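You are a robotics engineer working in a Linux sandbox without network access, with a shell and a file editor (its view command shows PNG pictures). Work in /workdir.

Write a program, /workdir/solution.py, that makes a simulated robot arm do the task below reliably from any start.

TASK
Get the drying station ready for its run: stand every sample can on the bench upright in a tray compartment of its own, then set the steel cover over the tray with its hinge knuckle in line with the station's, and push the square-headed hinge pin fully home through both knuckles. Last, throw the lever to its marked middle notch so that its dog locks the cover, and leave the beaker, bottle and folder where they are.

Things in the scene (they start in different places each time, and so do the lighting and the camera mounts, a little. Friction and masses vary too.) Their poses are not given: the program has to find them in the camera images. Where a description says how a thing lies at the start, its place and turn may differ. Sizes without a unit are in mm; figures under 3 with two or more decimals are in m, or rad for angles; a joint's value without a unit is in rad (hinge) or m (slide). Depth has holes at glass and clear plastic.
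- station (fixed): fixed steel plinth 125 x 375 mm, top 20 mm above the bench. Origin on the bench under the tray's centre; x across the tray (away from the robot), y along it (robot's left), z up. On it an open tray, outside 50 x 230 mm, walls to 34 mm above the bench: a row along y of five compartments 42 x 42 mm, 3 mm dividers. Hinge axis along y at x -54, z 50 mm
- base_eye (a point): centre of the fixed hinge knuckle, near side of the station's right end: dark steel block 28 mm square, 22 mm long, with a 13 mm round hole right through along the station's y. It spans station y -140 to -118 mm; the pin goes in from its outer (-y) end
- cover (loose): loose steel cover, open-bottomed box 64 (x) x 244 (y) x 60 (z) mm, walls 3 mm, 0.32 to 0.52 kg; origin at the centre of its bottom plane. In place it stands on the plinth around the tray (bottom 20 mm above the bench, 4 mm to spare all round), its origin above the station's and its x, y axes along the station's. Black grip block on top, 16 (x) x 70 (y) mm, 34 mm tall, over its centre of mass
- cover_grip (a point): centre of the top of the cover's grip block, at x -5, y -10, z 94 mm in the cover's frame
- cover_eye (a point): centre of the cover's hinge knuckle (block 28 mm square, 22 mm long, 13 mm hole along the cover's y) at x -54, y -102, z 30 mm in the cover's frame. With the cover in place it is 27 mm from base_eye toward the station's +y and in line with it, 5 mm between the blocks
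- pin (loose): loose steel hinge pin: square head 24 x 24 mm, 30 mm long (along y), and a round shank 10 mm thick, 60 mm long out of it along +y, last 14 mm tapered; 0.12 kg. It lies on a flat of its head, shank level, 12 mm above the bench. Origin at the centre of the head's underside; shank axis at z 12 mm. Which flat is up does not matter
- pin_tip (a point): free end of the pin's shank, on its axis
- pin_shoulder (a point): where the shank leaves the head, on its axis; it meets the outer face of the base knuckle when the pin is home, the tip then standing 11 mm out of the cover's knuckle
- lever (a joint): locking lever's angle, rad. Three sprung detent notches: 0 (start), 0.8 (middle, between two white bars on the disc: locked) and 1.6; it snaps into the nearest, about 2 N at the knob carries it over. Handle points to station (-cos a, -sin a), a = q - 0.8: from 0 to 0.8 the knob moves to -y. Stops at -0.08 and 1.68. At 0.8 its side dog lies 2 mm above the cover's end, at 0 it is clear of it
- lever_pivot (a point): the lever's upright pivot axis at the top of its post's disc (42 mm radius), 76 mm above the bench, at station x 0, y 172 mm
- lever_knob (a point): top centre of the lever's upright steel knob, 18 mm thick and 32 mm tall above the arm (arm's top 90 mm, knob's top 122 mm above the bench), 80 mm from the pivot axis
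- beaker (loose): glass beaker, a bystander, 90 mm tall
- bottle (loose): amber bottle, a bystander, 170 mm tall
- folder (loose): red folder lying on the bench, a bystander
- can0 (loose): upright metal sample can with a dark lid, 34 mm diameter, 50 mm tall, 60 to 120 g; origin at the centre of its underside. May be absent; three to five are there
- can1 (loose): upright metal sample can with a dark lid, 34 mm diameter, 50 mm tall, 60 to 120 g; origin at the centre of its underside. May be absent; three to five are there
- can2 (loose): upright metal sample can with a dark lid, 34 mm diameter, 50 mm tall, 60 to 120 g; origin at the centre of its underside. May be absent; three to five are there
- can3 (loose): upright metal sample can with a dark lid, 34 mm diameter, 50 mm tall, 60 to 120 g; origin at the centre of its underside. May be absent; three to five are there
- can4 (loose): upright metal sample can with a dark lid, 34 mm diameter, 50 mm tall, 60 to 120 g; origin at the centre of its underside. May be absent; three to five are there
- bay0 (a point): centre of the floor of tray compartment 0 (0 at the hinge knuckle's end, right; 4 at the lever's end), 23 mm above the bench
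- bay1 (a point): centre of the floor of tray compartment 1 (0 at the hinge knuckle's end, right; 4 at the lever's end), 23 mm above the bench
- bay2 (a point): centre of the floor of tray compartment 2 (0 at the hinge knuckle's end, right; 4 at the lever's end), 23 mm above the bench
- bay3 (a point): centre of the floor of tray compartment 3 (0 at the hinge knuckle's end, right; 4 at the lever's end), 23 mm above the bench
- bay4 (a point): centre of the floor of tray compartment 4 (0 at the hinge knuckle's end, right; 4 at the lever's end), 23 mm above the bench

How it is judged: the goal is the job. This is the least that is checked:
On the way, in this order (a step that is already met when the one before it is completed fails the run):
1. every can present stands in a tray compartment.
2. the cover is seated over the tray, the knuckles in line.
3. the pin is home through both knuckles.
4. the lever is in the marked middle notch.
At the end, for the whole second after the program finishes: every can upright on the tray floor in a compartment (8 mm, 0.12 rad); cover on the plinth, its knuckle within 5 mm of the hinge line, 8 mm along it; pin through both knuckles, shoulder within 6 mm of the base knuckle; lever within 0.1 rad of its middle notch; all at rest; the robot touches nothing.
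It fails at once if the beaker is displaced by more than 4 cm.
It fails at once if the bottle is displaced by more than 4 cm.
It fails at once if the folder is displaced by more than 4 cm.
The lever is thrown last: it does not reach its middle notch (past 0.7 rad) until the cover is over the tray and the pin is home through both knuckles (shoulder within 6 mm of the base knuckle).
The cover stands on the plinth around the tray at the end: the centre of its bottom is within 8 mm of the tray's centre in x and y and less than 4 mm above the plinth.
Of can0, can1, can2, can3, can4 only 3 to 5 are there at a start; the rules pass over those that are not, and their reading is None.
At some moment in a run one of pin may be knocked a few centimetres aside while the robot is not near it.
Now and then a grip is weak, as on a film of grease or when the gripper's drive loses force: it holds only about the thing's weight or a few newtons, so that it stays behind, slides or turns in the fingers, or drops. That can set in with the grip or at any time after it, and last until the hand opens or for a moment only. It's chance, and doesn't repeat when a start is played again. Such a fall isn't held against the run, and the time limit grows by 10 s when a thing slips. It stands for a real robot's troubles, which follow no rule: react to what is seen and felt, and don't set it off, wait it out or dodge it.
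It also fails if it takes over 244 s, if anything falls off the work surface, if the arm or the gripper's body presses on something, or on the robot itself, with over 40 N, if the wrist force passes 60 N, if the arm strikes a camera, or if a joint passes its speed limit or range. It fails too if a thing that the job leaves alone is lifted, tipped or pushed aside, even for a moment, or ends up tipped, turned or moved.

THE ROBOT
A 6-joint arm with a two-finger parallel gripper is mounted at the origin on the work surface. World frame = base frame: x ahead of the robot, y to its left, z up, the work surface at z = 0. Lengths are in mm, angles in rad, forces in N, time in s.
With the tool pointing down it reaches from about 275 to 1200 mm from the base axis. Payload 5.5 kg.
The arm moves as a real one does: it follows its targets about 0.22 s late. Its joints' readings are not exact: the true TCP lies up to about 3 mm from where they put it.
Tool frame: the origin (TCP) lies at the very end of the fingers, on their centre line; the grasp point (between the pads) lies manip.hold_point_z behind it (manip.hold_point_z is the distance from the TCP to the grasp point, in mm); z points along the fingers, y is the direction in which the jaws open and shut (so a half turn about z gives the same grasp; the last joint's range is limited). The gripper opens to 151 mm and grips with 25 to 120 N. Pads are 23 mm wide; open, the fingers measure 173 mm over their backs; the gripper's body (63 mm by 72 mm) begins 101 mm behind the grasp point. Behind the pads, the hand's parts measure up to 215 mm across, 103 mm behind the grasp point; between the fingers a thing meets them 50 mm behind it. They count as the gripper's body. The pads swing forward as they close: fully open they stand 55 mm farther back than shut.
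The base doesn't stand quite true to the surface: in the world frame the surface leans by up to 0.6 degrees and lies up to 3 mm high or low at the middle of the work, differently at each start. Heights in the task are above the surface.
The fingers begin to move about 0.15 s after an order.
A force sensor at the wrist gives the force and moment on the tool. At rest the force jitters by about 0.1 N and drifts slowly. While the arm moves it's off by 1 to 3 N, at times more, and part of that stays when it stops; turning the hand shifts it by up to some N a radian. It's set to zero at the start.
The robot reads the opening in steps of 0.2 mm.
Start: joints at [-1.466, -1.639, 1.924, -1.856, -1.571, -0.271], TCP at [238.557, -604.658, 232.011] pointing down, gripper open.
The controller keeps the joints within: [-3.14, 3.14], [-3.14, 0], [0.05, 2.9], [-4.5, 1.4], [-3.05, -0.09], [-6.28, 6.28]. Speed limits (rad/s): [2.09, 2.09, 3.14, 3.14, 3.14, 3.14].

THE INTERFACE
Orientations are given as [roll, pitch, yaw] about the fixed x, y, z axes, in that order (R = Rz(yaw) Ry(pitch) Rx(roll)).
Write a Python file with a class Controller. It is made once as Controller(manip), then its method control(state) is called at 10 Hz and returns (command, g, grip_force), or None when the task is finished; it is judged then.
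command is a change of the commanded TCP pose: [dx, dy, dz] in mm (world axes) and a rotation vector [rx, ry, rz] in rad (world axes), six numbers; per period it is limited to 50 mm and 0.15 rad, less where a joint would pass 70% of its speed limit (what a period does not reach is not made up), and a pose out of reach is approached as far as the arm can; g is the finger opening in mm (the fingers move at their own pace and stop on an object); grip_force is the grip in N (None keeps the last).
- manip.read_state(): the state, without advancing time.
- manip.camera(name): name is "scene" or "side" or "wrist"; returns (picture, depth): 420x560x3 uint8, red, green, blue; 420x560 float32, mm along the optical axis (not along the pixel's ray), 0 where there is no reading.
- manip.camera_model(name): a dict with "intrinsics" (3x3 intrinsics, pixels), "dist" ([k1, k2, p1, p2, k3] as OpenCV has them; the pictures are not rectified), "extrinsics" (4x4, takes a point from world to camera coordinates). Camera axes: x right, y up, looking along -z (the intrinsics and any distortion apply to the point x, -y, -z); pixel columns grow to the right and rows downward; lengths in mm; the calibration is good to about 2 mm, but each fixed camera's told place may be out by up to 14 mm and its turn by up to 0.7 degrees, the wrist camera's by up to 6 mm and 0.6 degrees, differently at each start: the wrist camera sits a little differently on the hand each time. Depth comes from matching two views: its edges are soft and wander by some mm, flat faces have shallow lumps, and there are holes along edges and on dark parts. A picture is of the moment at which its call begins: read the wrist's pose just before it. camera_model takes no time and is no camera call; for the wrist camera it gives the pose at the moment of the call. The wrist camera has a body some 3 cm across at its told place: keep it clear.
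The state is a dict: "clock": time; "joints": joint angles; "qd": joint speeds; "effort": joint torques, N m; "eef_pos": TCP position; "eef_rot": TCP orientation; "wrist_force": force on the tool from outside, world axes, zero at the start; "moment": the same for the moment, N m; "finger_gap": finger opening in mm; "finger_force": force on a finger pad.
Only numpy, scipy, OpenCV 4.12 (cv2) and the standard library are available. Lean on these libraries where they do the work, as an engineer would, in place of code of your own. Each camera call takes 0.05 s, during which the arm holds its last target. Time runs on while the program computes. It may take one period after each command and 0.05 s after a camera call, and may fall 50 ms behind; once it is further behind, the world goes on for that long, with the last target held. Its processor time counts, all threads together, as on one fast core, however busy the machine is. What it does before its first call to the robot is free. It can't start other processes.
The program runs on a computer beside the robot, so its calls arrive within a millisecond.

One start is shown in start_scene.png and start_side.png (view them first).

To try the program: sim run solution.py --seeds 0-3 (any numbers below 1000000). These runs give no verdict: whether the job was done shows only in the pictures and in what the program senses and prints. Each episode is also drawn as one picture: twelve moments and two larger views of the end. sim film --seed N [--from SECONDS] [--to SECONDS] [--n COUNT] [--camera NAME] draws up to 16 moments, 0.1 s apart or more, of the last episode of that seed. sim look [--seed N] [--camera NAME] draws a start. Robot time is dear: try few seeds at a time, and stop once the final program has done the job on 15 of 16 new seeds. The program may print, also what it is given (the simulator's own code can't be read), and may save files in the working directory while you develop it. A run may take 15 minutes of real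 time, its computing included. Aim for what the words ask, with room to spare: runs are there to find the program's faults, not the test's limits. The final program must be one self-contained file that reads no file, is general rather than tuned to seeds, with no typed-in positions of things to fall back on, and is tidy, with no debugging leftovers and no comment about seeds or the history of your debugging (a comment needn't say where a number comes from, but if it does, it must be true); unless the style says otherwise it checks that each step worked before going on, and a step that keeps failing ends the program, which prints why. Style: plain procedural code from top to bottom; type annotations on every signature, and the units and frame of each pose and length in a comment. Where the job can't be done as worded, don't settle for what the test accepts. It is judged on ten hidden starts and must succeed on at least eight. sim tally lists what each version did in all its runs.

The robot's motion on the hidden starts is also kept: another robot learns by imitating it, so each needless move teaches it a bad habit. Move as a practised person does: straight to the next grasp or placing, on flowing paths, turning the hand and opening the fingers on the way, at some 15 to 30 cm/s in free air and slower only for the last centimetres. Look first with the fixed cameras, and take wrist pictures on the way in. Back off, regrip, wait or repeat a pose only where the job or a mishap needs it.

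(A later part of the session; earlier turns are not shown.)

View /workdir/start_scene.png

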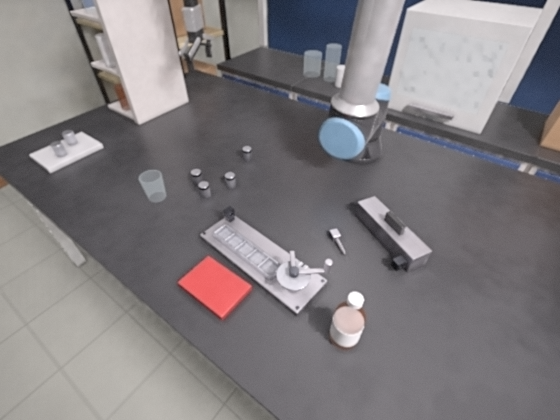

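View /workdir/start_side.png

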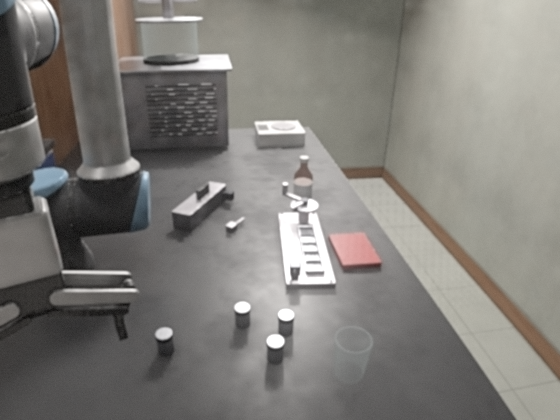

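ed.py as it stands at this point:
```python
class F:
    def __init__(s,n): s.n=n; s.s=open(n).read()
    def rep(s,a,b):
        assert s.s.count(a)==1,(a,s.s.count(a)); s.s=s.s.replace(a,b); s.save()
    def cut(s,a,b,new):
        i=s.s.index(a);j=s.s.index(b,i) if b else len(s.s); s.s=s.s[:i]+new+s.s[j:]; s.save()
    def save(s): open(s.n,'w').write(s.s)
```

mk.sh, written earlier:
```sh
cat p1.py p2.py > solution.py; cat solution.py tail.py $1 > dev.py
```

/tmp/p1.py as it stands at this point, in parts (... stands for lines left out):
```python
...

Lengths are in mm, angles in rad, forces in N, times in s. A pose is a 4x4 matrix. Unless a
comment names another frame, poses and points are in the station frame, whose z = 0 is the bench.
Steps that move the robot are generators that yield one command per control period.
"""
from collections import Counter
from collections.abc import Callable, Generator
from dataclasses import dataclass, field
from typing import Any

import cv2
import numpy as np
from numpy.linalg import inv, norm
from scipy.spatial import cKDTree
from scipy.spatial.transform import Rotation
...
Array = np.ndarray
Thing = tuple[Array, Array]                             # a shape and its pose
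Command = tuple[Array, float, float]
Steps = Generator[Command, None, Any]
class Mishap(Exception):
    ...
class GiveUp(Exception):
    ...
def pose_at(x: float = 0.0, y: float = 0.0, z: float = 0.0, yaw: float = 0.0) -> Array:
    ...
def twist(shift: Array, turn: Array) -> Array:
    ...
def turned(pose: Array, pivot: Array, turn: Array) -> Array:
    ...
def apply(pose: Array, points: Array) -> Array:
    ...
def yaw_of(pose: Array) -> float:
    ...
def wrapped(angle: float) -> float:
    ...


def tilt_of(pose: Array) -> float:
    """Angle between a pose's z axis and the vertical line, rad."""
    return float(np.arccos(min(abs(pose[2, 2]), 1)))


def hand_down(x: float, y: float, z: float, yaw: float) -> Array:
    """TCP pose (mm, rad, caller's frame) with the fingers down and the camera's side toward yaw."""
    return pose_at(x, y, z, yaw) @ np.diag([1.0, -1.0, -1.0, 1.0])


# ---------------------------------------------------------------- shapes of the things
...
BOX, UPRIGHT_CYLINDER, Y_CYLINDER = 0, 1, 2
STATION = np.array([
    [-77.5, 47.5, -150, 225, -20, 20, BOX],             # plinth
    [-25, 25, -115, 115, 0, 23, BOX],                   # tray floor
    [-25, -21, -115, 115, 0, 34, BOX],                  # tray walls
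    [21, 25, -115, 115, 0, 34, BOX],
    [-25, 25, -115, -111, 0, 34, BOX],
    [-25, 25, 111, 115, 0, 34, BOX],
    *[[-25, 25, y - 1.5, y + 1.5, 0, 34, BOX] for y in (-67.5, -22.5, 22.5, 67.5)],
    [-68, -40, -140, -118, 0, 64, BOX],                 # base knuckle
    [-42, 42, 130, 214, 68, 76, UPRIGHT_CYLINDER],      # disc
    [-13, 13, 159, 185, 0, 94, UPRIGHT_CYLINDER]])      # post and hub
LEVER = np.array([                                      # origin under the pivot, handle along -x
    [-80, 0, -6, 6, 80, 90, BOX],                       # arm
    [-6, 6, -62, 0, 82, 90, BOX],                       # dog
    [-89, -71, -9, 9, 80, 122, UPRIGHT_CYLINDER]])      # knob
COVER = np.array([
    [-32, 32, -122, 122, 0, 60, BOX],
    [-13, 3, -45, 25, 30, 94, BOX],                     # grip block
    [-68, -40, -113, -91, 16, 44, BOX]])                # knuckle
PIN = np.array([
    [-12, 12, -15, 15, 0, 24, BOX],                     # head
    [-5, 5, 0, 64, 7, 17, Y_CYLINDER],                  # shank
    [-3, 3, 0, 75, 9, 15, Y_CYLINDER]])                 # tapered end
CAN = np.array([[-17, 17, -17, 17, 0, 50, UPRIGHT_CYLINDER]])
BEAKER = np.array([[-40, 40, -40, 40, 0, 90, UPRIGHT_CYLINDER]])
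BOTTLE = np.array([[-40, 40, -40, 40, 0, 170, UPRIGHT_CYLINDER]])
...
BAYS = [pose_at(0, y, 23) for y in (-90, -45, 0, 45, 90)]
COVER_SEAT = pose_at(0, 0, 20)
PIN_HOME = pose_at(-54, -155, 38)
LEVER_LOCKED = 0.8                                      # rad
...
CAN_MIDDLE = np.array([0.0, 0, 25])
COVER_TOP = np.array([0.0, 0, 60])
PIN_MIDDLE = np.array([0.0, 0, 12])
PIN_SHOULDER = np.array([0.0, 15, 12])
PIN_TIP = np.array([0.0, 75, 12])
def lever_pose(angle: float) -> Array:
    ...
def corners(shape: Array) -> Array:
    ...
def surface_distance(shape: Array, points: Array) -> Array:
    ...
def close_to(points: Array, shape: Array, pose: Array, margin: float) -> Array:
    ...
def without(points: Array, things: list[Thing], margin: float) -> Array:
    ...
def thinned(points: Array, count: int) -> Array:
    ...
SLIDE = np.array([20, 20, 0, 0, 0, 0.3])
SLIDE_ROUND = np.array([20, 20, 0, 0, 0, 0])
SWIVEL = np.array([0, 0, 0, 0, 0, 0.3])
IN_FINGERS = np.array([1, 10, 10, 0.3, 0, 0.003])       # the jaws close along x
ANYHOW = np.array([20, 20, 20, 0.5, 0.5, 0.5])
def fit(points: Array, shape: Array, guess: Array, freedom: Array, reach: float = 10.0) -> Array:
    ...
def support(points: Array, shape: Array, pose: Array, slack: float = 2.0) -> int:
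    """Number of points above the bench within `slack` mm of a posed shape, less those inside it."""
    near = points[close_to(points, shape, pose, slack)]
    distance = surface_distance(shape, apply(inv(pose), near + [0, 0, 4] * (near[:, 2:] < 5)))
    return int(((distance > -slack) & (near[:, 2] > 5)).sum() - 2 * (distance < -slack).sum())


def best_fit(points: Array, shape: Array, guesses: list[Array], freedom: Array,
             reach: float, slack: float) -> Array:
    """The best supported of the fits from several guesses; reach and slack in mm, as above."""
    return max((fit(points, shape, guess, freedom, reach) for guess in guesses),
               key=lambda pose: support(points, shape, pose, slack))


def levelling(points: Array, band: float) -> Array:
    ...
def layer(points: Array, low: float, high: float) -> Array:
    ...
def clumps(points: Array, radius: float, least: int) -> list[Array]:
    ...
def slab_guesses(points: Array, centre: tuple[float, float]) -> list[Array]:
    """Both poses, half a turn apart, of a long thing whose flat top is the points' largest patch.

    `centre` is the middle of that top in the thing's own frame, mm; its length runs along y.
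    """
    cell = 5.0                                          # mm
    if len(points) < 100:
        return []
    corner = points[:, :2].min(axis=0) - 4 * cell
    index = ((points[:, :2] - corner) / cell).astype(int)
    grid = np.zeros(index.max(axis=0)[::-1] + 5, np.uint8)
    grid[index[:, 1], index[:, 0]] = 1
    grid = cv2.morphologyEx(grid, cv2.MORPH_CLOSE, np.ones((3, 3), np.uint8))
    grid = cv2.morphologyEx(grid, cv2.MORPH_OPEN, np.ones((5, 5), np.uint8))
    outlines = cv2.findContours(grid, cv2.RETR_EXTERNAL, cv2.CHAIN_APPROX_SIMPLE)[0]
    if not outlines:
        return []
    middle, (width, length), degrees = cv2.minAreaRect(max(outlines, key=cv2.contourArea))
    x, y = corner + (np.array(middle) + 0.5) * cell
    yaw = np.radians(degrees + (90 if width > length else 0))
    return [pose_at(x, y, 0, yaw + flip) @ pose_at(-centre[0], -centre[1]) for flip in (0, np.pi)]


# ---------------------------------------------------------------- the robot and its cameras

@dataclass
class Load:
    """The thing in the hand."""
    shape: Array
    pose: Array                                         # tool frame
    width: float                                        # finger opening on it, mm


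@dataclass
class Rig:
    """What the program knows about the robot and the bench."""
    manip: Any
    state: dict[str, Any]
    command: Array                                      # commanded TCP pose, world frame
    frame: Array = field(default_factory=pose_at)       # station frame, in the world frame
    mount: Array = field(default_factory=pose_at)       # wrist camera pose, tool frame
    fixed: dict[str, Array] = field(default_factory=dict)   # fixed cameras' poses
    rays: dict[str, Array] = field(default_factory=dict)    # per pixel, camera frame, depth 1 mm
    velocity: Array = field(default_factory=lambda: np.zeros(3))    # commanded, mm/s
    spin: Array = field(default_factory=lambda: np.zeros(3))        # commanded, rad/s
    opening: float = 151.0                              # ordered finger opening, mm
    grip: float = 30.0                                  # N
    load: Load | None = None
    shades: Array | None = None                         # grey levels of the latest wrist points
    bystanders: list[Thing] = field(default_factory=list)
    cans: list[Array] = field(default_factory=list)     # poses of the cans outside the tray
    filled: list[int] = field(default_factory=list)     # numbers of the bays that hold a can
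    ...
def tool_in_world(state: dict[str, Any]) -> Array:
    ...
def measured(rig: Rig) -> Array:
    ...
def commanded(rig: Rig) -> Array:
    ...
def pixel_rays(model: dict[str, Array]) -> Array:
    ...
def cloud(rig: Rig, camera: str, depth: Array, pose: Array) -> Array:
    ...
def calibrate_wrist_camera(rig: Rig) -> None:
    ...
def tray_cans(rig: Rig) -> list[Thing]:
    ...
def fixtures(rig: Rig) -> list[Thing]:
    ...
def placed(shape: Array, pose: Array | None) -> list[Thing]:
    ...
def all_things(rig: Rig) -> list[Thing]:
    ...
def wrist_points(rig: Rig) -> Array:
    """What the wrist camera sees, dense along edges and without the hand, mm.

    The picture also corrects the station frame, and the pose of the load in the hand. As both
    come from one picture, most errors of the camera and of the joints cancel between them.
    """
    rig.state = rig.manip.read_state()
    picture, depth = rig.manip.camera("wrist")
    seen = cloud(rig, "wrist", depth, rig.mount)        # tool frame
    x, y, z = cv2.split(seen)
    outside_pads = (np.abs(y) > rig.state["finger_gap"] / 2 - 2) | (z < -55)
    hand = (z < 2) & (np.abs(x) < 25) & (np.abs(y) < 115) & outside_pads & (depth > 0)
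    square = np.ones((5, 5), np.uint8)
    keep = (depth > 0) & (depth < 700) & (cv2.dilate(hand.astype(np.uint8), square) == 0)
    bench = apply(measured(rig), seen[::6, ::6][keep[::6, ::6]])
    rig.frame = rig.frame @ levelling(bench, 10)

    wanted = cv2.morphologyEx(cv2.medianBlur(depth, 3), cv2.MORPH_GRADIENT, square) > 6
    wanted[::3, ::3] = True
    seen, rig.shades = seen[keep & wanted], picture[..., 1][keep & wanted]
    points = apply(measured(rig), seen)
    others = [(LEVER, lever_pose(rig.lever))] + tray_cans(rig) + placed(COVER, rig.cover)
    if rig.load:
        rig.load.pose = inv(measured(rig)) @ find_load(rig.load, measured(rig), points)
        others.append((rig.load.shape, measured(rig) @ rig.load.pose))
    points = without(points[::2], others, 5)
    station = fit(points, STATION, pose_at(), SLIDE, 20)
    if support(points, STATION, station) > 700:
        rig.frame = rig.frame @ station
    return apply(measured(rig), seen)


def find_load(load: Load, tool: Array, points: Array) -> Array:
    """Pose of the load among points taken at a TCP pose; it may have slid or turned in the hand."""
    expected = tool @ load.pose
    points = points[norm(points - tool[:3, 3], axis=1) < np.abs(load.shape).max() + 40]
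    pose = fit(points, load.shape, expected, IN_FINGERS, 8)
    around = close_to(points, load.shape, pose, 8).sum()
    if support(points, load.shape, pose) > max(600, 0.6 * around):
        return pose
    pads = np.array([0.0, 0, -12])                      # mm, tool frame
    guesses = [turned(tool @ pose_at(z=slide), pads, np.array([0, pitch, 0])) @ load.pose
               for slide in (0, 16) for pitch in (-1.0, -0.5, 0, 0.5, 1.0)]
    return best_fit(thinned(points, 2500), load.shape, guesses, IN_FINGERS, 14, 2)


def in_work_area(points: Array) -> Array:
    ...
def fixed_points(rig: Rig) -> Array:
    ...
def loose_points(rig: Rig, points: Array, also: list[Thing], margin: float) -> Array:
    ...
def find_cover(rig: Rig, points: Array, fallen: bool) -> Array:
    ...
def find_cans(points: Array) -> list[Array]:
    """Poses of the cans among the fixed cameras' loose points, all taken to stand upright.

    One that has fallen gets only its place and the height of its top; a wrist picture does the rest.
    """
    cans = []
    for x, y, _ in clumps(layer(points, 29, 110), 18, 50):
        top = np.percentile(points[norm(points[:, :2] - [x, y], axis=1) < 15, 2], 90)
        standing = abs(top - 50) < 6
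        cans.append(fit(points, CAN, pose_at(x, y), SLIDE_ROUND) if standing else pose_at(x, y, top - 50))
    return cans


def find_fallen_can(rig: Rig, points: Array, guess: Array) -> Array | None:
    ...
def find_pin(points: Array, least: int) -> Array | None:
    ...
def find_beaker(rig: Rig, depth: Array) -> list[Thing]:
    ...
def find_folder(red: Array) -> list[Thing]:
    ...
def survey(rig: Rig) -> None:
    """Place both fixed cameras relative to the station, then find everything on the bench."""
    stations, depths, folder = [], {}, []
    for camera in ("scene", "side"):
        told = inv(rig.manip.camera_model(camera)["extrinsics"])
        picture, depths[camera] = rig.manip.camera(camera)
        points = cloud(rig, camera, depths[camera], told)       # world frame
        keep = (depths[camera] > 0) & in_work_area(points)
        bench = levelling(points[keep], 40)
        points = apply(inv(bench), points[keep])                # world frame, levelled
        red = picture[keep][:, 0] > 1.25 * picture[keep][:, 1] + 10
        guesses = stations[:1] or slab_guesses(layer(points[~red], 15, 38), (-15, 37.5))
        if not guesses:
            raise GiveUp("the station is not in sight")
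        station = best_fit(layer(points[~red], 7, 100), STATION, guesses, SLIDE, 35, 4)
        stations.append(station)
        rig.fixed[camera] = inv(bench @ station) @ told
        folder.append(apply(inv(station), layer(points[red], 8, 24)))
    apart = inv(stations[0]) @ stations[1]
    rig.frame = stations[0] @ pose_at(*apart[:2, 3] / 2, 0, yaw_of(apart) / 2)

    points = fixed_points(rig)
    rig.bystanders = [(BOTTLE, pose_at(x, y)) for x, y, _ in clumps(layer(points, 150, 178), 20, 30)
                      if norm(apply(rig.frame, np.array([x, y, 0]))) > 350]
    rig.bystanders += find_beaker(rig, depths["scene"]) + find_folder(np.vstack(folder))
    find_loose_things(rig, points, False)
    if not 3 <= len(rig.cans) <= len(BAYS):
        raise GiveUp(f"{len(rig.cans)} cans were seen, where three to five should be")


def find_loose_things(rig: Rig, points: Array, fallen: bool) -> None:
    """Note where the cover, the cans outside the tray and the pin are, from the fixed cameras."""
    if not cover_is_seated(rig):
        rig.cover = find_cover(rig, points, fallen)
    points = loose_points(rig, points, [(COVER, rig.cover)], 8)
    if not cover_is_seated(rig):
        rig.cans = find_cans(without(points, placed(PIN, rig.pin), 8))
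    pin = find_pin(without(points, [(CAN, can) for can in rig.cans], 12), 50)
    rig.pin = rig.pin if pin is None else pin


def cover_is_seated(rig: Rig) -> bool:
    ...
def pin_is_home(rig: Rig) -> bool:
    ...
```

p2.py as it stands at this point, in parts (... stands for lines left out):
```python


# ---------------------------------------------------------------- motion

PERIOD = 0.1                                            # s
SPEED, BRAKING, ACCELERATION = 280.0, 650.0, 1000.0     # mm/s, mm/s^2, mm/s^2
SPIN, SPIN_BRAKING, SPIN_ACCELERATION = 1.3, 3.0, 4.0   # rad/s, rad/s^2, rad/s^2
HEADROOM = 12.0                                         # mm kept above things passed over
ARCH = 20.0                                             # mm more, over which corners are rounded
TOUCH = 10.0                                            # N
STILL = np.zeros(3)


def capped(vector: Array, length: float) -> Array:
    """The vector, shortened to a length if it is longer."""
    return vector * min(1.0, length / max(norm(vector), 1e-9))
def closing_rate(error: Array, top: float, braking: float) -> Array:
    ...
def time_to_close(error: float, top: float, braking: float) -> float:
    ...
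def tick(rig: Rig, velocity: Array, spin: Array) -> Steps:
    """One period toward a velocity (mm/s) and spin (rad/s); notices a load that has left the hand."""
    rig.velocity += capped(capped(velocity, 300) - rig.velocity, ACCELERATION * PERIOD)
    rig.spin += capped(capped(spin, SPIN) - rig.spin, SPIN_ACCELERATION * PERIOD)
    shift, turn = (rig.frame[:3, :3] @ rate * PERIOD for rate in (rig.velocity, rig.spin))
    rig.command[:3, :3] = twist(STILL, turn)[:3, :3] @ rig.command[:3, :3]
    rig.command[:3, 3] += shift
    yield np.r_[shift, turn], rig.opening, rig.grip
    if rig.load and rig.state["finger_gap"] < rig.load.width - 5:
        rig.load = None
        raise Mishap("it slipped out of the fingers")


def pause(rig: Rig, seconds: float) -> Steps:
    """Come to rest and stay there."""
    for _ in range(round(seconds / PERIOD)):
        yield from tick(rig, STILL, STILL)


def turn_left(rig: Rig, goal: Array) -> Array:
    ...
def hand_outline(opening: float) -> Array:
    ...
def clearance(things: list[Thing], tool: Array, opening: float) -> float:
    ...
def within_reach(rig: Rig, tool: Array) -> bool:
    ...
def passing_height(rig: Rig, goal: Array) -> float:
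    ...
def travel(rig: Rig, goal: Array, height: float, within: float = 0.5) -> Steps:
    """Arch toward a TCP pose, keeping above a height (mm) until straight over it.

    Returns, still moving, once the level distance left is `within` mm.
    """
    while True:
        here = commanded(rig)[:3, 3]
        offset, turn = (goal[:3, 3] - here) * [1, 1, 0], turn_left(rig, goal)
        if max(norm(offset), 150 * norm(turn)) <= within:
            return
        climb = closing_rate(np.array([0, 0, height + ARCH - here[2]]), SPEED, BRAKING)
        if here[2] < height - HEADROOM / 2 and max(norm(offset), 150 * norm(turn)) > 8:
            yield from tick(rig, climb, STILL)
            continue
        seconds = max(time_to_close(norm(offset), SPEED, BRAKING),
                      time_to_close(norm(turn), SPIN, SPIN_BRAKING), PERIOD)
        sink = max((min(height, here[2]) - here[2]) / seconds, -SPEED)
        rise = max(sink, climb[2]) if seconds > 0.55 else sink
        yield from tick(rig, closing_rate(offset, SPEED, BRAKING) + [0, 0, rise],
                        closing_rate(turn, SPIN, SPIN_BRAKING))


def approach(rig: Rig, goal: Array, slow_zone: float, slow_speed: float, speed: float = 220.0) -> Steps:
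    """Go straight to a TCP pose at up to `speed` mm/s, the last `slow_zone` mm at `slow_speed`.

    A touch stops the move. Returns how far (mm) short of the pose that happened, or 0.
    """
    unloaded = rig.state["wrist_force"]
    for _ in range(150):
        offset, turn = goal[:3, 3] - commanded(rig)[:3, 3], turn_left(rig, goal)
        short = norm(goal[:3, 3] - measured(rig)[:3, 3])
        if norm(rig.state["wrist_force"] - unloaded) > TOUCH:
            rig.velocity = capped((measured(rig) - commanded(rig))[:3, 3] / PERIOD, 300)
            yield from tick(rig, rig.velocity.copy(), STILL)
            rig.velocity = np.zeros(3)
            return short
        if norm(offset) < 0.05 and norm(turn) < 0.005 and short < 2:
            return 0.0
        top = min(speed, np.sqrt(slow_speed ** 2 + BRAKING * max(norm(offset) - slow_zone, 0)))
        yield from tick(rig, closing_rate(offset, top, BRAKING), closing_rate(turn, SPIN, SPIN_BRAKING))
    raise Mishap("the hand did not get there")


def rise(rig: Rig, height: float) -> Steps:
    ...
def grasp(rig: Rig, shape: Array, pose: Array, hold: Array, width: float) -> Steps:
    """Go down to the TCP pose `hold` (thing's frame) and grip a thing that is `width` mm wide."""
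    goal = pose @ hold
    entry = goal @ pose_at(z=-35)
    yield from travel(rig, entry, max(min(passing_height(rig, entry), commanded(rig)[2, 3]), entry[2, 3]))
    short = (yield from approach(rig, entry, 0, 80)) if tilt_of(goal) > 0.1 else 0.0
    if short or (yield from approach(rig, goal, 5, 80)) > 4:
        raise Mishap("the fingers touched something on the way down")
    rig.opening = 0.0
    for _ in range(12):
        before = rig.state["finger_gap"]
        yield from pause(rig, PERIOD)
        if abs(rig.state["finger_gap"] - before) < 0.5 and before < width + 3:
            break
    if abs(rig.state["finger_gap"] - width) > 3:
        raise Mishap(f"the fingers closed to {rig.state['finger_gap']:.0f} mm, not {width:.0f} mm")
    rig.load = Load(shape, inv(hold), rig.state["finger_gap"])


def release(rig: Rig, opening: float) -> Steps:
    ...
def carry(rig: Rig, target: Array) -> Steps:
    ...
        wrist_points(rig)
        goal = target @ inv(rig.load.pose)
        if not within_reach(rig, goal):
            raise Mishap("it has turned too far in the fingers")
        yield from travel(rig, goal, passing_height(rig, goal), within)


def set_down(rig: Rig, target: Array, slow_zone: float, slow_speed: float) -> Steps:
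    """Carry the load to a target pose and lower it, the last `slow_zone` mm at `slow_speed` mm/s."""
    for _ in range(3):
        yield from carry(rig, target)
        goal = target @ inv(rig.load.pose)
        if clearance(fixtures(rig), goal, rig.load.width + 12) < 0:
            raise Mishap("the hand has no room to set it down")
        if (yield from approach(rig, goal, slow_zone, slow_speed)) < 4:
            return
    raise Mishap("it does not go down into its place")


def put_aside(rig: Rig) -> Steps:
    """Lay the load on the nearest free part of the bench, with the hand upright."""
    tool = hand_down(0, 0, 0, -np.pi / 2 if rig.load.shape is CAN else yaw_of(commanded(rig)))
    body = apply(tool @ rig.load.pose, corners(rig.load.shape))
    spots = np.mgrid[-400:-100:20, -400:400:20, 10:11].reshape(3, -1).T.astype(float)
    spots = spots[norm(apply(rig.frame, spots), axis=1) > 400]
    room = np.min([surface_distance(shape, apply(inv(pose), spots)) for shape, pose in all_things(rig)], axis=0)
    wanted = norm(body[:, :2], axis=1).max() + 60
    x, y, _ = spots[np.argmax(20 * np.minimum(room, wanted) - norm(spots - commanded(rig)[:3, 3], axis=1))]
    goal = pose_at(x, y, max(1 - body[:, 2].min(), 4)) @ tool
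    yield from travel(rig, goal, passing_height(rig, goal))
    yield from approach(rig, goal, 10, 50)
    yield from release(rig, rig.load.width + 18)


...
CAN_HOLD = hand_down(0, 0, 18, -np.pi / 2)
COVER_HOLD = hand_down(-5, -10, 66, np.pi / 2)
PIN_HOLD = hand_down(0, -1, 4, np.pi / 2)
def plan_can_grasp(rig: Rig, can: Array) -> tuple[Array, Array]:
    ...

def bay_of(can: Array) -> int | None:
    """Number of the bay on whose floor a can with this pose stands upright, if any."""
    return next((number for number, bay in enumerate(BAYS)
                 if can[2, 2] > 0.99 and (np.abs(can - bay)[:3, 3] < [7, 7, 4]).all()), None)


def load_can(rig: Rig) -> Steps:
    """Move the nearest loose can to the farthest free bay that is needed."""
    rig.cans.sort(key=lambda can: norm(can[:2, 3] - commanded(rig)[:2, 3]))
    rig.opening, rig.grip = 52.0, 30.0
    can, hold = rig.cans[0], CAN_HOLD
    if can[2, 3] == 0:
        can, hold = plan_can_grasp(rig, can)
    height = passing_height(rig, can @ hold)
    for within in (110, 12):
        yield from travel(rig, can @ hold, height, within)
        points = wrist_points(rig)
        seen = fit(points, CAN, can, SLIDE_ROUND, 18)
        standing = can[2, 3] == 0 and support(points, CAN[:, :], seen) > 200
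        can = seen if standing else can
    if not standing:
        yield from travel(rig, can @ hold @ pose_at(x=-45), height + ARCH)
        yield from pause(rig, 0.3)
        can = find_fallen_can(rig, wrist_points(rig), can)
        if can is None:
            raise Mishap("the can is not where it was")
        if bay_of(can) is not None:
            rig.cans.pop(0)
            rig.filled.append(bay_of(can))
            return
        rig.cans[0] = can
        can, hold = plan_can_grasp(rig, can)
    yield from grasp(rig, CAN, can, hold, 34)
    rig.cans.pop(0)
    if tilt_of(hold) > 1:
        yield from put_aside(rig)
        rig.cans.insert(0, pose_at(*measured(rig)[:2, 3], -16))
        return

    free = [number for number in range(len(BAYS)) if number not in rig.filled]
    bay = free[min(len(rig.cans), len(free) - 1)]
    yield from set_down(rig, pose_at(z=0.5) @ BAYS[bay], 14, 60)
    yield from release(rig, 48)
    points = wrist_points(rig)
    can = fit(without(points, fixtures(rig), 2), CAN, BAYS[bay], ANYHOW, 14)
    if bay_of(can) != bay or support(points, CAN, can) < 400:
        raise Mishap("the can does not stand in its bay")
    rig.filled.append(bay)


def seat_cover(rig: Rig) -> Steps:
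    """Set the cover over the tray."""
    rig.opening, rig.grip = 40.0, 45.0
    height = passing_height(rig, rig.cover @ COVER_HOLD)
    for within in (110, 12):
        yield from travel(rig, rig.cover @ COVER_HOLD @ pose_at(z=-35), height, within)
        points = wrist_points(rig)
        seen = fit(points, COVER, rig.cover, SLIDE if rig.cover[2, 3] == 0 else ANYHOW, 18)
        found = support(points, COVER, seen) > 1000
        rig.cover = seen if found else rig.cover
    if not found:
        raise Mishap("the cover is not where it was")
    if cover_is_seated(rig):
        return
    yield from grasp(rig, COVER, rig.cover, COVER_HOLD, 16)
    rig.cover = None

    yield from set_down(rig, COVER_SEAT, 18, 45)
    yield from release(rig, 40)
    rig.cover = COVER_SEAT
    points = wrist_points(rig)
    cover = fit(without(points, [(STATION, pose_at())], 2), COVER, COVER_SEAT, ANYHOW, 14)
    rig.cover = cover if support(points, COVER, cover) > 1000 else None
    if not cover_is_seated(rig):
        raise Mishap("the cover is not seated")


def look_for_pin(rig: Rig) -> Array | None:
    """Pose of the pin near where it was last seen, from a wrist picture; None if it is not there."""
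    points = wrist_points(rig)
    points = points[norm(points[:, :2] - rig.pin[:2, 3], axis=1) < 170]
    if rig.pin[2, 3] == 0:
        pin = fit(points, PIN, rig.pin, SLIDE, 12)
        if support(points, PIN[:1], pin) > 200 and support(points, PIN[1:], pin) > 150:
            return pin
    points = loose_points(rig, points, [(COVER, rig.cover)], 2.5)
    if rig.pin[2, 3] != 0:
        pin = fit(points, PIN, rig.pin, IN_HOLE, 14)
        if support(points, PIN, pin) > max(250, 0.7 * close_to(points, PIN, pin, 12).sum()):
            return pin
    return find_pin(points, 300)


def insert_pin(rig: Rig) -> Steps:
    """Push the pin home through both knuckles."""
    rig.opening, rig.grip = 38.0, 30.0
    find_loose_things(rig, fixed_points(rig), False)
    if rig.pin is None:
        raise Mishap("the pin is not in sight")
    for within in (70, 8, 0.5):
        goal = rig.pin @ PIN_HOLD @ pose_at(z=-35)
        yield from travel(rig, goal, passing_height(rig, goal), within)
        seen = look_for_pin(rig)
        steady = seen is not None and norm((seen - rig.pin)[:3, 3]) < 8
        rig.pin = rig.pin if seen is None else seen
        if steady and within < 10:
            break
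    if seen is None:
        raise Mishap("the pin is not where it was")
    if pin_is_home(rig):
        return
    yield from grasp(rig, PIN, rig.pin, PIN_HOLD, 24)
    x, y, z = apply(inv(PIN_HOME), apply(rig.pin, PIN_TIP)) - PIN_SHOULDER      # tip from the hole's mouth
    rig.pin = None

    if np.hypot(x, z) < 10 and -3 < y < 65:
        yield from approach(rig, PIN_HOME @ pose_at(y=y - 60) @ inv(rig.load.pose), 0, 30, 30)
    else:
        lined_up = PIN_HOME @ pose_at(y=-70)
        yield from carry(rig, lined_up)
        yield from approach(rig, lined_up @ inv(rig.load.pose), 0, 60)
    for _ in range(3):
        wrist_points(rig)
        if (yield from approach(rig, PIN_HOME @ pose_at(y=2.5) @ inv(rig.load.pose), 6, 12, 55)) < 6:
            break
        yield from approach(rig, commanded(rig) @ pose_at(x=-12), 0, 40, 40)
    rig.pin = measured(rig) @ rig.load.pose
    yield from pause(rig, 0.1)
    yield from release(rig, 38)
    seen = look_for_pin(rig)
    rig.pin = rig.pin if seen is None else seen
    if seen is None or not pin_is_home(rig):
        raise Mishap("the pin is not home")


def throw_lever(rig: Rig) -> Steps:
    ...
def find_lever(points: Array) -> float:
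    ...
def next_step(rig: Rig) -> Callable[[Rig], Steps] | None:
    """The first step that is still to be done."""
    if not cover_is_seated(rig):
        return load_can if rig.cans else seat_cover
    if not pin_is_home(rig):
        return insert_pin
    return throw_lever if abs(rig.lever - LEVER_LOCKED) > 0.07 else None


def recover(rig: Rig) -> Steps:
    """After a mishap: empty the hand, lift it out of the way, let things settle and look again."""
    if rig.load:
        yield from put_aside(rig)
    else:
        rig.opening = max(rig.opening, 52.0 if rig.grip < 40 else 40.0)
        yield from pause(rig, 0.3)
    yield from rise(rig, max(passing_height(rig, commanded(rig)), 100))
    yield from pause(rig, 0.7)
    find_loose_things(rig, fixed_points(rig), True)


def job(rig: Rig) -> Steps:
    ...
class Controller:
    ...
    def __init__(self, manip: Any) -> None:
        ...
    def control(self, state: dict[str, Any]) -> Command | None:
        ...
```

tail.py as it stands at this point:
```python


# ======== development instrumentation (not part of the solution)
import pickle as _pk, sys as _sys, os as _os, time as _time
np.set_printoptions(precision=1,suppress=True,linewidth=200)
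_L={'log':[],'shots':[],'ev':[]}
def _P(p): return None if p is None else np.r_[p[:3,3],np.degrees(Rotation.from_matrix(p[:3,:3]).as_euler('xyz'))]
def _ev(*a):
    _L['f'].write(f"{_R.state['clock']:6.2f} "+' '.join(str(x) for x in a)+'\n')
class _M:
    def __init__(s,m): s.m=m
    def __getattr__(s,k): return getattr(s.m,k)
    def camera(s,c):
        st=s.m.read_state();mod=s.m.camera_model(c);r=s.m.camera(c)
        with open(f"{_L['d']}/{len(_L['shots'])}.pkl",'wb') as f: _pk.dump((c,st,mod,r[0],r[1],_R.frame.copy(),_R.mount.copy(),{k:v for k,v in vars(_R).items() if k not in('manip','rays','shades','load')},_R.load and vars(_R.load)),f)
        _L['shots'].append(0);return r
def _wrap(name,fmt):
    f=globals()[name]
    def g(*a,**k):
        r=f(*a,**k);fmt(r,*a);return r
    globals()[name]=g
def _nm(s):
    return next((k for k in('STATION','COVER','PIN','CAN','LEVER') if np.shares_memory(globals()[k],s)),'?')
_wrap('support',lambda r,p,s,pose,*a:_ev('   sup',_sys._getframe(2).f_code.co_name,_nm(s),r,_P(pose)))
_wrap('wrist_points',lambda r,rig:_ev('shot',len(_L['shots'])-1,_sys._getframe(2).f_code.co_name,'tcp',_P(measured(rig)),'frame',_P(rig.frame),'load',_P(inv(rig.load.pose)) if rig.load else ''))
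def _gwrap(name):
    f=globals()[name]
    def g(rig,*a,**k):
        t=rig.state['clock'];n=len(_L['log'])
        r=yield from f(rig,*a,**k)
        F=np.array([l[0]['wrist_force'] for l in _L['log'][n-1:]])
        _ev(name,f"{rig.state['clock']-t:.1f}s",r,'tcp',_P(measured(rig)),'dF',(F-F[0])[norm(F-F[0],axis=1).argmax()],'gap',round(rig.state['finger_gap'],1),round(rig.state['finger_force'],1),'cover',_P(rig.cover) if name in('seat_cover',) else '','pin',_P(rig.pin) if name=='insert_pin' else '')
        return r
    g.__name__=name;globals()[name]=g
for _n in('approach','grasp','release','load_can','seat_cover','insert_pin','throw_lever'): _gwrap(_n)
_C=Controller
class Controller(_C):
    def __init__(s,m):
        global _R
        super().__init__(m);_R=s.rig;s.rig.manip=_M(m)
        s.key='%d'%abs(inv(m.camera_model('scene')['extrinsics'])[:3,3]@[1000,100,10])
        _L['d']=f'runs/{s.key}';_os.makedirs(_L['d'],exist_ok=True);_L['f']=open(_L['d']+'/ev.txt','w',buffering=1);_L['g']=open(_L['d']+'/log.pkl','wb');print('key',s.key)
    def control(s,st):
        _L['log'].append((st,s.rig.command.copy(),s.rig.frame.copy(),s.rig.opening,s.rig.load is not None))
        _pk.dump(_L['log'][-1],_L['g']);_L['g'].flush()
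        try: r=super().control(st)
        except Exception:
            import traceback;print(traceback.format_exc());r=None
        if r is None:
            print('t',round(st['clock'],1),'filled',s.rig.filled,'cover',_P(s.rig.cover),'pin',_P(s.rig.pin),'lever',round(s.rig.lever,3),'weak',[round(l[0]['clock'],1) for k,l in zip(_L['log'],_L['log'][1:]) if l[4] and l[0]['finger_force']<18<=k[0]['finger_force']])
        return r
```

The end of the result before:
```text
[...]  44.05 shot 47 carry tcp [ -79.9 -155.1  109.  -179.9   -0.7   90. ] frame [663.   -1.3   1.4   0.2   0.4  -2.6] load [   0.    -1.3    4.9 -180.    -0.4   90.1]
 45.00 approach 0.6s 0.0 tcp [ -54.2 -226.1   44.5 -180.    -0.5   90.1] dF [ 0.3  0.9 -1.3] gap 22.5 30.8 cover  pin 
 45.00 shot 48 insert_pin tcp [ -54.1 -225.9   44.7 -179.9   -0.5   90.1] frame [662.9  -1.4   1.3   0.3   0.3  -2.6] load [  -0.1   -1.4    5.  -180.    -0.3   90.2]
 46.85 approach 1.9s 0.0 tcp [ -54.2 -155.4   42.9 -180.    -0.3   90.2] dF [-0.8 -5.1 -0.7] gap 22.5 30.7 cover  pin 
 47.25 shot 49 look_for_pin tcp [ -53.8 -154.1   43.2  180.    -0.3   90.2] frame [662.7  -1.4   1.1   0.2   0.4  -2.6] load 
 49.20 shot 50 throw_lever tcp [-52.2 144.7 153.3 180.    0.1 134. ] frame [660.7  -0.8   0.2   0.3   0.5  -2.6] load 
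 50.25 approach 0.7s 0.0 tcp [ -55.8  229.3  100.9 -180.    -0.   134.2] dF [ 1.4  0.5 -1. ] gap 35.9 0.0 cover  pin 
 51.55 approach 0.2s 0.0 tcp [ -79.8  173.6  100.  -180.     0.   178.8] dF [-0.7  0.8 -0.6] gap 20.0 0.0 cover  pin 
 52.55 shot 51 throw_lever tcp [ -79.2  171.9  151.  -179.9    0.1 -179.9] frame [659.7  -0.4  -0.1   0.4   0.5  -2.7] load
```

```bash
cd /workdir; python3 - <<'E'
from ed import F
p=F('p1.py');q=F('p2.py')
p.rep("    width: float                                        # finger opening on it, mm\n","    width: float                                        # finger opening on it, mm\n    pad_force: float                                    # N, when it was last looked at\n")
p.rep("    grip: float = 30.0                                  # N\n","")
p.rep("    filled: list[int]","    can_count: int = 0                                  # in and outside the tray\n    filled: list[int]")
p.rep("        others.append((rig.load.shape","        rig.load.pad_force = rig.state[\"finger_force\"]\n        others.append((rig.load.shape")
p.rep('''def best_fit(''','''def confirmed(points: Array, shape: Array, pose: Array, least: int, slack: float = 2.0) -> bool:
    """Whether at least `least` points, and most of those around it, support a posed shape."""
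    around = close_to(layer(points, 5, np.inf), shape, pose, 4 * slack).sum()
    return support(points, shape, pose, slack) > max(least, 0.6 * around)


def best_fit(''')
p.rep('''    around = close_to(points, load.shape, pose, 8).sum()
    if support(points, load.shape, pose) > max(600, 0.6 * around):''','''    if confirmed(points, load.shape, pose, 500):''')
p.rep('''def hand_down(''','''def flat_on_bench(pose: Array) -> bool:
    """Whether a pose (station frame) is that of a thing found standing on the bench."""
    return bool(abs(pose[2, 3]) < 1e-3 and tilt_of(pose) < 1e-3)


def hand_down(''')
p.rep("clumps(layer(points, 29, 110), 18, 50)","clumps(layer(points, 29, 110), 18, 40)")
p.rep("        standing = abs(top - 50) < 6\n","        standing = abs(top - 50) < 6 and not close_to(np.array([[x, y, 10]]), STATION, pose_at(), 10)[0]\n")
p.rep('''    if not 3 <= len(rig.cans) <= len(BAYS):
        raise GiveUp(f"{len(rig.cans)} cans''','''    rig.can_count = len(rig.cans)
    if not 3 <= rig.can_count <= len(BAYS):
        raise GiveUp(f"{rig.can_count} cans''')
p.rep('''        rig.cover = find_cover(rig, points, fallen)
''','''        rig.cover = find_cover(rig, points, fallen)
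    if fallen and norm(rig.cover[:2, 3]) > 200:         # the tray is in view
        tops = layer(points, 68, 78)[:, :2]
        rig.filled = [n for n in rig.filled if (norm(tops - BAYS[n][:2, 3], axis=1) < 12).sum() > 3]
''')

q.rep("yield np.r_[shift, turn], rig.opening, rig.grip","yield np.r_[shift, turn], rig.opening, GRIP")
q.rep("TOUCH = 10.0 ","GRIP = 25.0                                             # N; in a jam the pads slide before harm is done\nTOUCH = 10.0 ")
q.rep("SPIN_ACCELERATION = 1.3,","SPIN_ACCELERATION = 1.4,")
q.rep("        rig.load = None\n        raise","        rig.opening, rig.load = rig.load.width + 18, None\n        raise")
q.rep('''def pause(''','''def grip_faltered(rig: Rig) -> bool:
    """Whether the pad force has changed since the load was last looked at, so that it may have moved."""
    return rig.load is not None and abs(rig.state["finger_force"] - rig.load.pad_force) > 3


def pause(''')
q.cut("        seconds = max(time_to_close(norm(offset)","def approach",'''        turning = max(time_to_close(norm(turn), SPIN, SPIN_BRAKING), PERIOD)
        seconds = max(time_to_close(norm(offset), SPEED, BRAKING), turning)
        speed = np.clip(1.3 * norm(offset) / turning, 150, SPEED)       # arrive as the turn ends
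        sink = max((min(height, here[2]) - here[2]) / seconds, -SPEED)
        upward = max(sink, climb[2]) if seconds > 0.55 else sink
        yield from tick(rig, closing_rate(offset, speed, BRAKING) + [0, 0, upward],
                        closing_rate(turn, SPIN, SPIN_BRAKING))


''')
q.rep("A touch stops the move. Returns","A touch or a faltering grip stops the move. Returns")
q.rep("- unloaded) > TOUCH:","- unloaded) > TOUCH or grip_faltered(rig):")
q.rep("    rig.opening = 0.0\n","    opening, rig.opening = rig.opening, 0.0\n")
q.rep('''width) > 3:
        raise''','''width) > 3:
        rig.opening = opening
        raise''')
q.rep('''inv(hold), rig.state["finger_gap"])''','''inv(hold), rig.state["finger_gap"], rig.state["finger_force"])''')
q.cut("def set_down","def put_aside",'''def look_again(rig: Rig) -> Steps:
    """Let the load settle in the fingers and see where it is; returns its pose."""
    yield from pause(rig, 0.3)
    wrist_points(rig)
    return measured(rig) @ rig.load.pose


def set_down(rig: Rig, target: Array, slow_zone: float, slow_speed: float) -> Steps:
    """Carry the load to a target pose and lower it, the last `slow_zone` mm at `slow_speed` mm/s."""
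    in_line = False
    for _ in range(5):
        if not in_line:
            yield from carry(rig, target)
        goal = target @ inv(rig.load.pose)
        if clearance(fixtures(rig), goal, rig.load.width + 12) < 0:
            raise Mishap("the hand has no room to set it down")
        if (yield from approach(rig, goal, slow_zone, slow_speed)) < 3:
            return
        blocked = not grip_faltered(rig)
        off = inv(target) @ (yield from look_again(rig))
        if off[2, 3] < 3 and norm(off[:2, 3]) < 5 and tilt_of(off) < 0.1:
            return
        in_line = not blocked and norm(off[:2, 3]) < max(2, off[2, 3] / 10) and tilt_of(off) < 0.1
    raise Mishap("it does not go down into its place")


''')
q.rep('''    yield from approach(rig, goal, 10, 50)
''','''    for _ in range(3):
        rig.load.pad_force = rig.state["finger_force"]
        if not (yield from approach(rig, goal, 20, 40)) or not grip_faltered(rig):
            break
''')
q.cut("def load_can","    free = [number",'''def reach_can(rig: Rig) -> Steps:
    """Go over the first of the loose cans; returns its pose from the wrist camera, or None."""
    can = rig.cans[0]
    if flat_on_bench(can):
        can, hold = plan_can_grasp(rig, can)
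        height = passing_height(rig, can @ hold)
        for within in (110, 12):
            yield from travel(rig, can @ hold, height, within)
            points = wrist_points(rig)
            seen = fit(points, CAN, can, SLIDE_ROUND, 18)
            found = confirmed(points, CAN, seen, 150)
            can = seen if found else can
        if found:
            return can
    viewpoint = hand_down(can[0, 3], can[1, 3] + 60, 0, yaw_of(CAN_HOLD))
    yield from travel(rig, viewpoint, max(passing_height(rig, viewpoint), 100))
    yield from pause(rig, 0.3)
    return find_fallen_can(rig, wrist_points(rig), can)


def load_can(rig: Rig) -> Steps:
    """Move the nearest loose can to the farthest free bay that is needed."""
    rig.opening = 52.0
    if not rig.cans:
        aside = hand_down(-150, 150 if commanded(rig)[1, 3] < 50 else -150, 0, yaw_of(commanded(rig)))
        yield from travel(rig, aside, 220)
        raise Mishap("a can is out of sight")
    rig.cans.sort(key=lambda can: norm(can[:2, 3] - commanded(rig)[:2, 3]))
    can = yield from reach_can(rig)
    if can is None:
        raise Mishap("the can is not where it was")
    if bay_of(can) is not None:                         # it has dropped into a bay
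        rig.cans.pop(0)
        rig.filled = sorted({*rig.filled, bay_of(can)})
        return
    rig.cans[0] = can
    can, hold = plan_can_grasp(rig, can)
    yield from grasp(rig, CAN, can, hold, 34)
    rig.cans.pop(0)
    if tilt_of(hold) > 1:                               # no room to lean the hand where it lay
        yield from put_aside(rig)
        rig.cans.insert(0, pose_at(*measured(rig)[:2, 3], -16))
        raise Mishap("the can had to be moved before it could be stood up")

''')
q.rep('''        rig.cans.insert(0, pose_at(*measured(rig)[:2, 3], -16))
''','')
q.rep('''    rig.filled.append(bay)
''','''    rig.filled.append(bay)
    if len(rig.filled) == rig.can_count:                # make sure that none was overlooked
        points = loose_points(rig, fixed_points(rig), [(COVER, rig.cover)], 8)
        rig.cans = [can for can in find_cans(points) if flat_on_bench(can)]
        rig.can_count = min(rig.can_count + len(rig.cans), len(BAYS))
''')
q.rep("rig.opening, rig.grip = 40.0, 45.0","rig.opening = 40.0")
q.rep("SLIDE if rig.cover[2, 3] == 0 else","SLIDE if flat_on_bench(rig.cover) else")
q.rep("    if rig.pin[2, 3] == 0:","    if flat_on_bench(rig.pin):")
q.rep("    if rig.pin[2, 3] != 0:","    if not flat_on_bench(rig.pin):")
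q.rep("if support(points, PIN, pin) > max(250, 0.7 * close_to(points, PIN, pin, 12).sum()):","if confirmed(points, PIN, pin, 250):")
q.cut("def insert_pin","    for within in (70","""def plan_pin_grasp(rig: Rig) -> tuple[Array, float, float]:
    \"\"\"A TCP pose (pin's frame) that leaves the hand room, the pin's width there and the opening, mm.

    Close beside something, the head is pinched by its ends, above the shank, to be moved away.
    \"\"\"
    options = [(turned(pose_at(), PIN_MIDDLE, np.array([pitch, 0, 0])) @ pose_at(z=lift) @ PIN_HOLD, 24, opening)
               for pitch, lift in ((0, 0), (0, 6), (0.4, 3), (-0.4, 3)) for opening in (38, 30)]
    options += [(hand_down(x, 0, 18, yaw), 30, 42) for x in (5, -5, 12, -12) for yaw in (0, np.pi)]
    others = [thing for thing in all_things(rig) if thing[0] is not PIN]
    for hold, width, opening in options:
        if within_reach(rig, rig.pin @ hold) and clearance(others, rig.pin @ hold, opening) > 1.5:
            return hold, width, opening
    raise Mishap("there is no room for the hand at the pin")


def push_pin(rig: Rig) -> Steps:
    \"\"\"Push the held pin along the hinge line until its shoulder meets the base knuckle.\"\"\"
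    for _ in range(5):
        wrist_points(rig)
        off = inv(PIN_HOME) @ measured(rig) @ rig.load.pose
        depth = off[1, 3]                               # mm; the tip enters at -60, 0 is home
        if norm((apply(off, PIN_TIP) - PIN_TIP)[::2]) > 2:
            depth = depth if depth > -54 else min(depth, -66)
            yield from approach(rig, PIN_HOME @ pose_at(y=depth) @ inv(rig.load.pose), 0, 30, 30)
        home = PIN_HOME @ pose_at(y=2.5) @ inv(rig.load.pose)
        short = 0.0
        if depth < -52:
            entered = PIN_HOME @ pose_at(y=-48) @ inv(rig.load.pose)
            short = yield from approach(rig, entered, 0, 30, 30, False)
        if not short and (yield from approach(rig, home, 6, 12, 50)) < 5:
            return
        if not grip_faltered(rig):
            yield from approach(rig, PIN_HOME @ pose_at(y=-8) @ inv(PIN_HOME) @ commanded(rig), 0, 30, 30)
        yield from pause(rig, 0.3)


def insert_pin(rig: Rig) -> Steps:
    \"\"\"Fetch the pin and push it home through both knuckles.\"\"\"
    rig.opening = 38.0
    find_loose_things(rig, fixed_points(rig), False)
    if rig.pin is None:
        raise Mishap("the pin is not in sight")
""")
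q.cut("    yield from grasp(rig, PIN, rig.pin","    rig.pin = measured(rig) @ rig.load.pose",'''    hold, width, rig.opening = plan_pin_grasp(rig)
    yield from grasp(rig, PIN, rig.pin, hold, width)
    x, y, z = apply(inv(PIN_HOME) @ rig.pin, PIN_TIP) - PIN_SHOULDER    # tip from the hole's mouth
    rig.pin = None
    if width > 24:
        raise Mishap("the pin has to be moved before it can be gripped by its flats")

    if np.hypot(x, z) > 10 or not -3 < y < 65:
        lined_up = PIN_HOME @ pose_at(y=-68)
        yield from carry(rig, lined_up)
        while (yield from approach(rig, lined_up @ inv(rig.load.pose), 0, 60)) > 3:
            if not grip_faltered(rig):
                raise Mishap("the pin touched something on the way down")
            yield from look_again(rig)
    yield from push_pin(rig)
''')
q.rep('''def approach(rig: Rig, goal: Array, slow_zone: float, slow_speed: float, speed: float = 220.0) -> Steps:''','''def approach(rig: Rig, goal: Array, slow_zone: float, slow_speed: float, speed: float = 220.0,
             stop: bool = True) -> Steps:''')
q.rep("    A touch or a faltering grip stops the move. Returns how far (mm) short of the pose that happened, or 0.","    A touch or a faltering grip stops the move. Returns how far (mm) short of the pose that\n    happened, or 0. Without `stop` it returns just before the pose, still moving.")
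q.rep('''and short < 2:''','''and short < 2 or not stop and norm(offset) < 4:''')
q.rep("        return load_can if rig.cans else seat_cover","        return load_can if len(rig.filled) < rig.can_count else seat_cover")
q.rep('''        rig.opening = max(rig.opening, 52.0 if rig.grip < 40 else 40.0)
        yield from pause(rig, 0.3)
''','''        yield from pause(rig, 0.2)
''')
q.rep('''        yield from put_aside(rig)
    else:''','''        with suppress(Mishap):
            yield from put_aside(rig)
    else:''')
p.rep("from dataclasses","from contextlib import suppress\nfrom dataclasses")
q.rep('''        yield from put_aside(rig)
        raise Mishap("the can had to be moved before it could be stood up")''','''        raise Mishap("the can has to be moved before it can be stood up")''')
t=F('tail.py')
t.rep("l[0]['finger_force']<18<=k[0]['finger_force']","l[0]['finger_force']<21<=k[0]['finger_force']")
t.rep("def _gwrap","_wrap('confirmed',lambda r,p,s,pose,l,slack=2:_ev('   conf',r,close_to(layer(p,5,np.inf),s,pose,4*slack).sum()))\n_wrap('find_loose_things',lambda r,rig,*a:_ev('loose',len(_L['shots'])-2,'filled',rig.filled,'cans',[_P(c)[:3] for c in rig.cans],'cover',_P(rig.cover),'pin',_P(rig.pin)))\n_wrap('find_fallen_can',lambda r,*a:_ev('fallen',_P(r)))\n_wrap('plan_can_grasp',lambda r,*a:_ev('plan tcp',_P(r[0]@r[1]),'lean',round(tilt_of(r[1]),2)))\ndef _gwrap")
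t.rep("'throw_lever'):","'throw_lever','put_aside'):")
E
cat > inj.py <<'E'


# ======== injected drops (development only)
_C2=Controller
class Controller(_C2):
    KINDS={'CAN':3,'PIN':1,'COVER':0}
    def __init__(s,m):
        super().__init__(m);s.rng=np.random.default_rng(int(s.key)+SALT);s.left=dict(s.KINDS);s.cur=None;s.at=None;s.open=0;s.skip=False
    def control(s,st):
        r=super().control(st)
        L=s.rig.load
        if r is None: return r
        if L is not s.cur:
            s.cur=L;s.at=None;s.open=0
            if L is not None and s.left[_nm(L.shape)]>0:
                if s.skip: s.skip=False
                else: s.at=s.rng.uniform(*RANGE[_nm(L.shape)]);s.left[_nm(L.shape)]-=1
        if L is not None and s.at is not None:
            tgt={'CAN':[0,np.clip(measured(s.rig)[1,3],-90,90)],'PIN':[-54,-223],'COVER':[0,0]}[_nm(L.shape)]
            if norm(measured(s.rig)[:2,3]-tgt)<s.at and measured(s.rig)[2,3]>60:
                s.at=None;s.open=4;s.skip=True;print('inject',_nm(L.shape),round(st['clock'],1),_P(measured(s.rig))[:3]);_ev('INJECT')
        if s.open>0 and L is not None:
            s.open-=1;return r[0],L.width+3,r[2]
        return r
SALT=0
RANGE={'CAN':(40,170),'PIN':(40,200),'COVER':(60,400)}
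E
sh mk.sh inj.py; mv runs runs0; mkdir runs; time sim run dev.py --seeds 8-11
```

```text
seed 8: ran (36.75 s)
  peaks (forces smoothed over 0.04 s; joint_speed as a share of its limit): {'wrist_N': 47.42, 'joint_speed': 0.63}
  printed:
    key 1154067
    inject CAN 4.4 [-108.7  -99.9  108.8]
    5.0 s, load_can: it has turned too far in the fingers
    11.9 s, load_can: the fingers closed to 37 mm, not 34 mm
    20.0 s, load_can: the can has to be moved before it can be stood up
    28.1 s, load_can: the can has to be moved before it can be stood up
    inject CAN 34.6 [-101.9   19.3  117.5]
    35.5 s, load_can: it slipped out of the fingers
    stopped: load_can keeps failing
    t 35.5 filled [] cover [-216.7  378.8    0.     0.     0.   146.2] pin [-119.1  184.8    0.     0.     0.   -14.5] lever 0.0 weak [4.6, 34.9]
seed 9: ran (55.85 s)
  peaks (forces smoothed over 0.04 s; joint_speed as a share of its limit): {'wrist_N': 11.84, 'joint_speed': 0.54}
  printed:
    key 1122177
    inject CAN 4.6 [ -86.2 -152.7  115.5]
    5.2 s, load_can: it has turned too far in the fingers
    11.4 s, load_can: the can has to be moved before it can be stood up
    inject CAN 22.1 [-97.1 -56.6 102.7]
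    22.5 s, load_can: it has turned too far in the fingers
    30.8 s, load_can: the can is not where it was
    inject CAN 35.1 [ -93.2 -171.7  117.9]
    36.0 s, load_can: it slipped out of the fingers
    45.0 s, load_can: a can is out of sight
    47.4 s, load_can: a can is out of sight
    49.8 s, load_can: a can is out of sight
    52.1 s, load_can: a can is out of sight
    54.5 s, load_can: a can is out of sight
    stopped: load_can keeps failing
    t 54.5 filled [3, 0] cover [-274.4  292.3    0.     0.     0.   138.2] pin [-233.7    6.1    0.     0.     0.   -46.7] lever 0.0 weak [4.8, 22.4, 35.4]
seed 10: ran (80.11 s, 0.06 s of it while the program computed)
  peaks (forces smoothed over 0.04 s; joint_speed as a share of its limit): {'wrist_N': 12.62, 'joint_speed': 0.52}
  printed:
    key 1122476
    inject CAN 4.8 [-44.3 -86.2 115.1]
    5.2 s, load_can: it has turned too far in the fingers
    9.7 s, load_can: the can has to be moved before it can be stood up
    16.2 s, load_can: the can has to be moved before it can be stood up
    inject CAN 22.9 [-72.6  58.4 115.7]
    23.7 s, load_can: it slipped out of the fingers
    t 78.8 filled [4, 3, 2, 1, 0] cover [-1.4 -0.  20.   0.   0.1 -0. ] pin [ -53.8 -156.7   34.6    4.    -1.7    0. ] lever 0.783 weak [5.0, 23.1]
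seed 11: ran (50.96 s, 0.06 s of it while the program computed)
  peaks (forces smoothed over 0.04 s; joint_speed as a share of its limit): {'wrist_N': 6.7, 'joint_speed': 0.47}
  printed:
    key 1106115
    inject CAN 4.5 [ -42.8 -122.2  115.1]
    4.9 s, load_can: it has turned too far in the fingers
    inject CAN 15.1 [  30.8 -181.4  126.2]
    15.9 s, load_can: it slipped out of the fingers
    inject CAN 28.3 [ -51.  -101.   123.2]
    29.0 s, load_can: it slipped out of the fingers
    38.5 s, load_can: the can is not where it was
    42.5 s, load_can: a can is out of sight
    44.9 s, load_can: a can is out of sight
    47.3 s, load_can: a can is out of sight
    49.7 s, load_can: a can is out of sight
    stopped: load_can keeps failing
    t 49.7 filled [3, 2, 1] cover [-243.6  455.8    0.     0.     0.  -178.4] pin [-176.    -4.3    0.     0.     0.    23.2] lever 0.0 weak [4.7, 15.4, 28.5]
seed 8 drawn, picture: /workdir/pics/film_31_8.png
seed 9 drawn, picture: /workdir/pics/film_31_9.png
seed 10 drawn, picture: /workdir/pics/film_31_10.png
seed 11 drawn, picture: /workdir/pics/film_31_11.png
4 run

real	5m36.800s
user	0m0.070s
sys	0m0.026s
```

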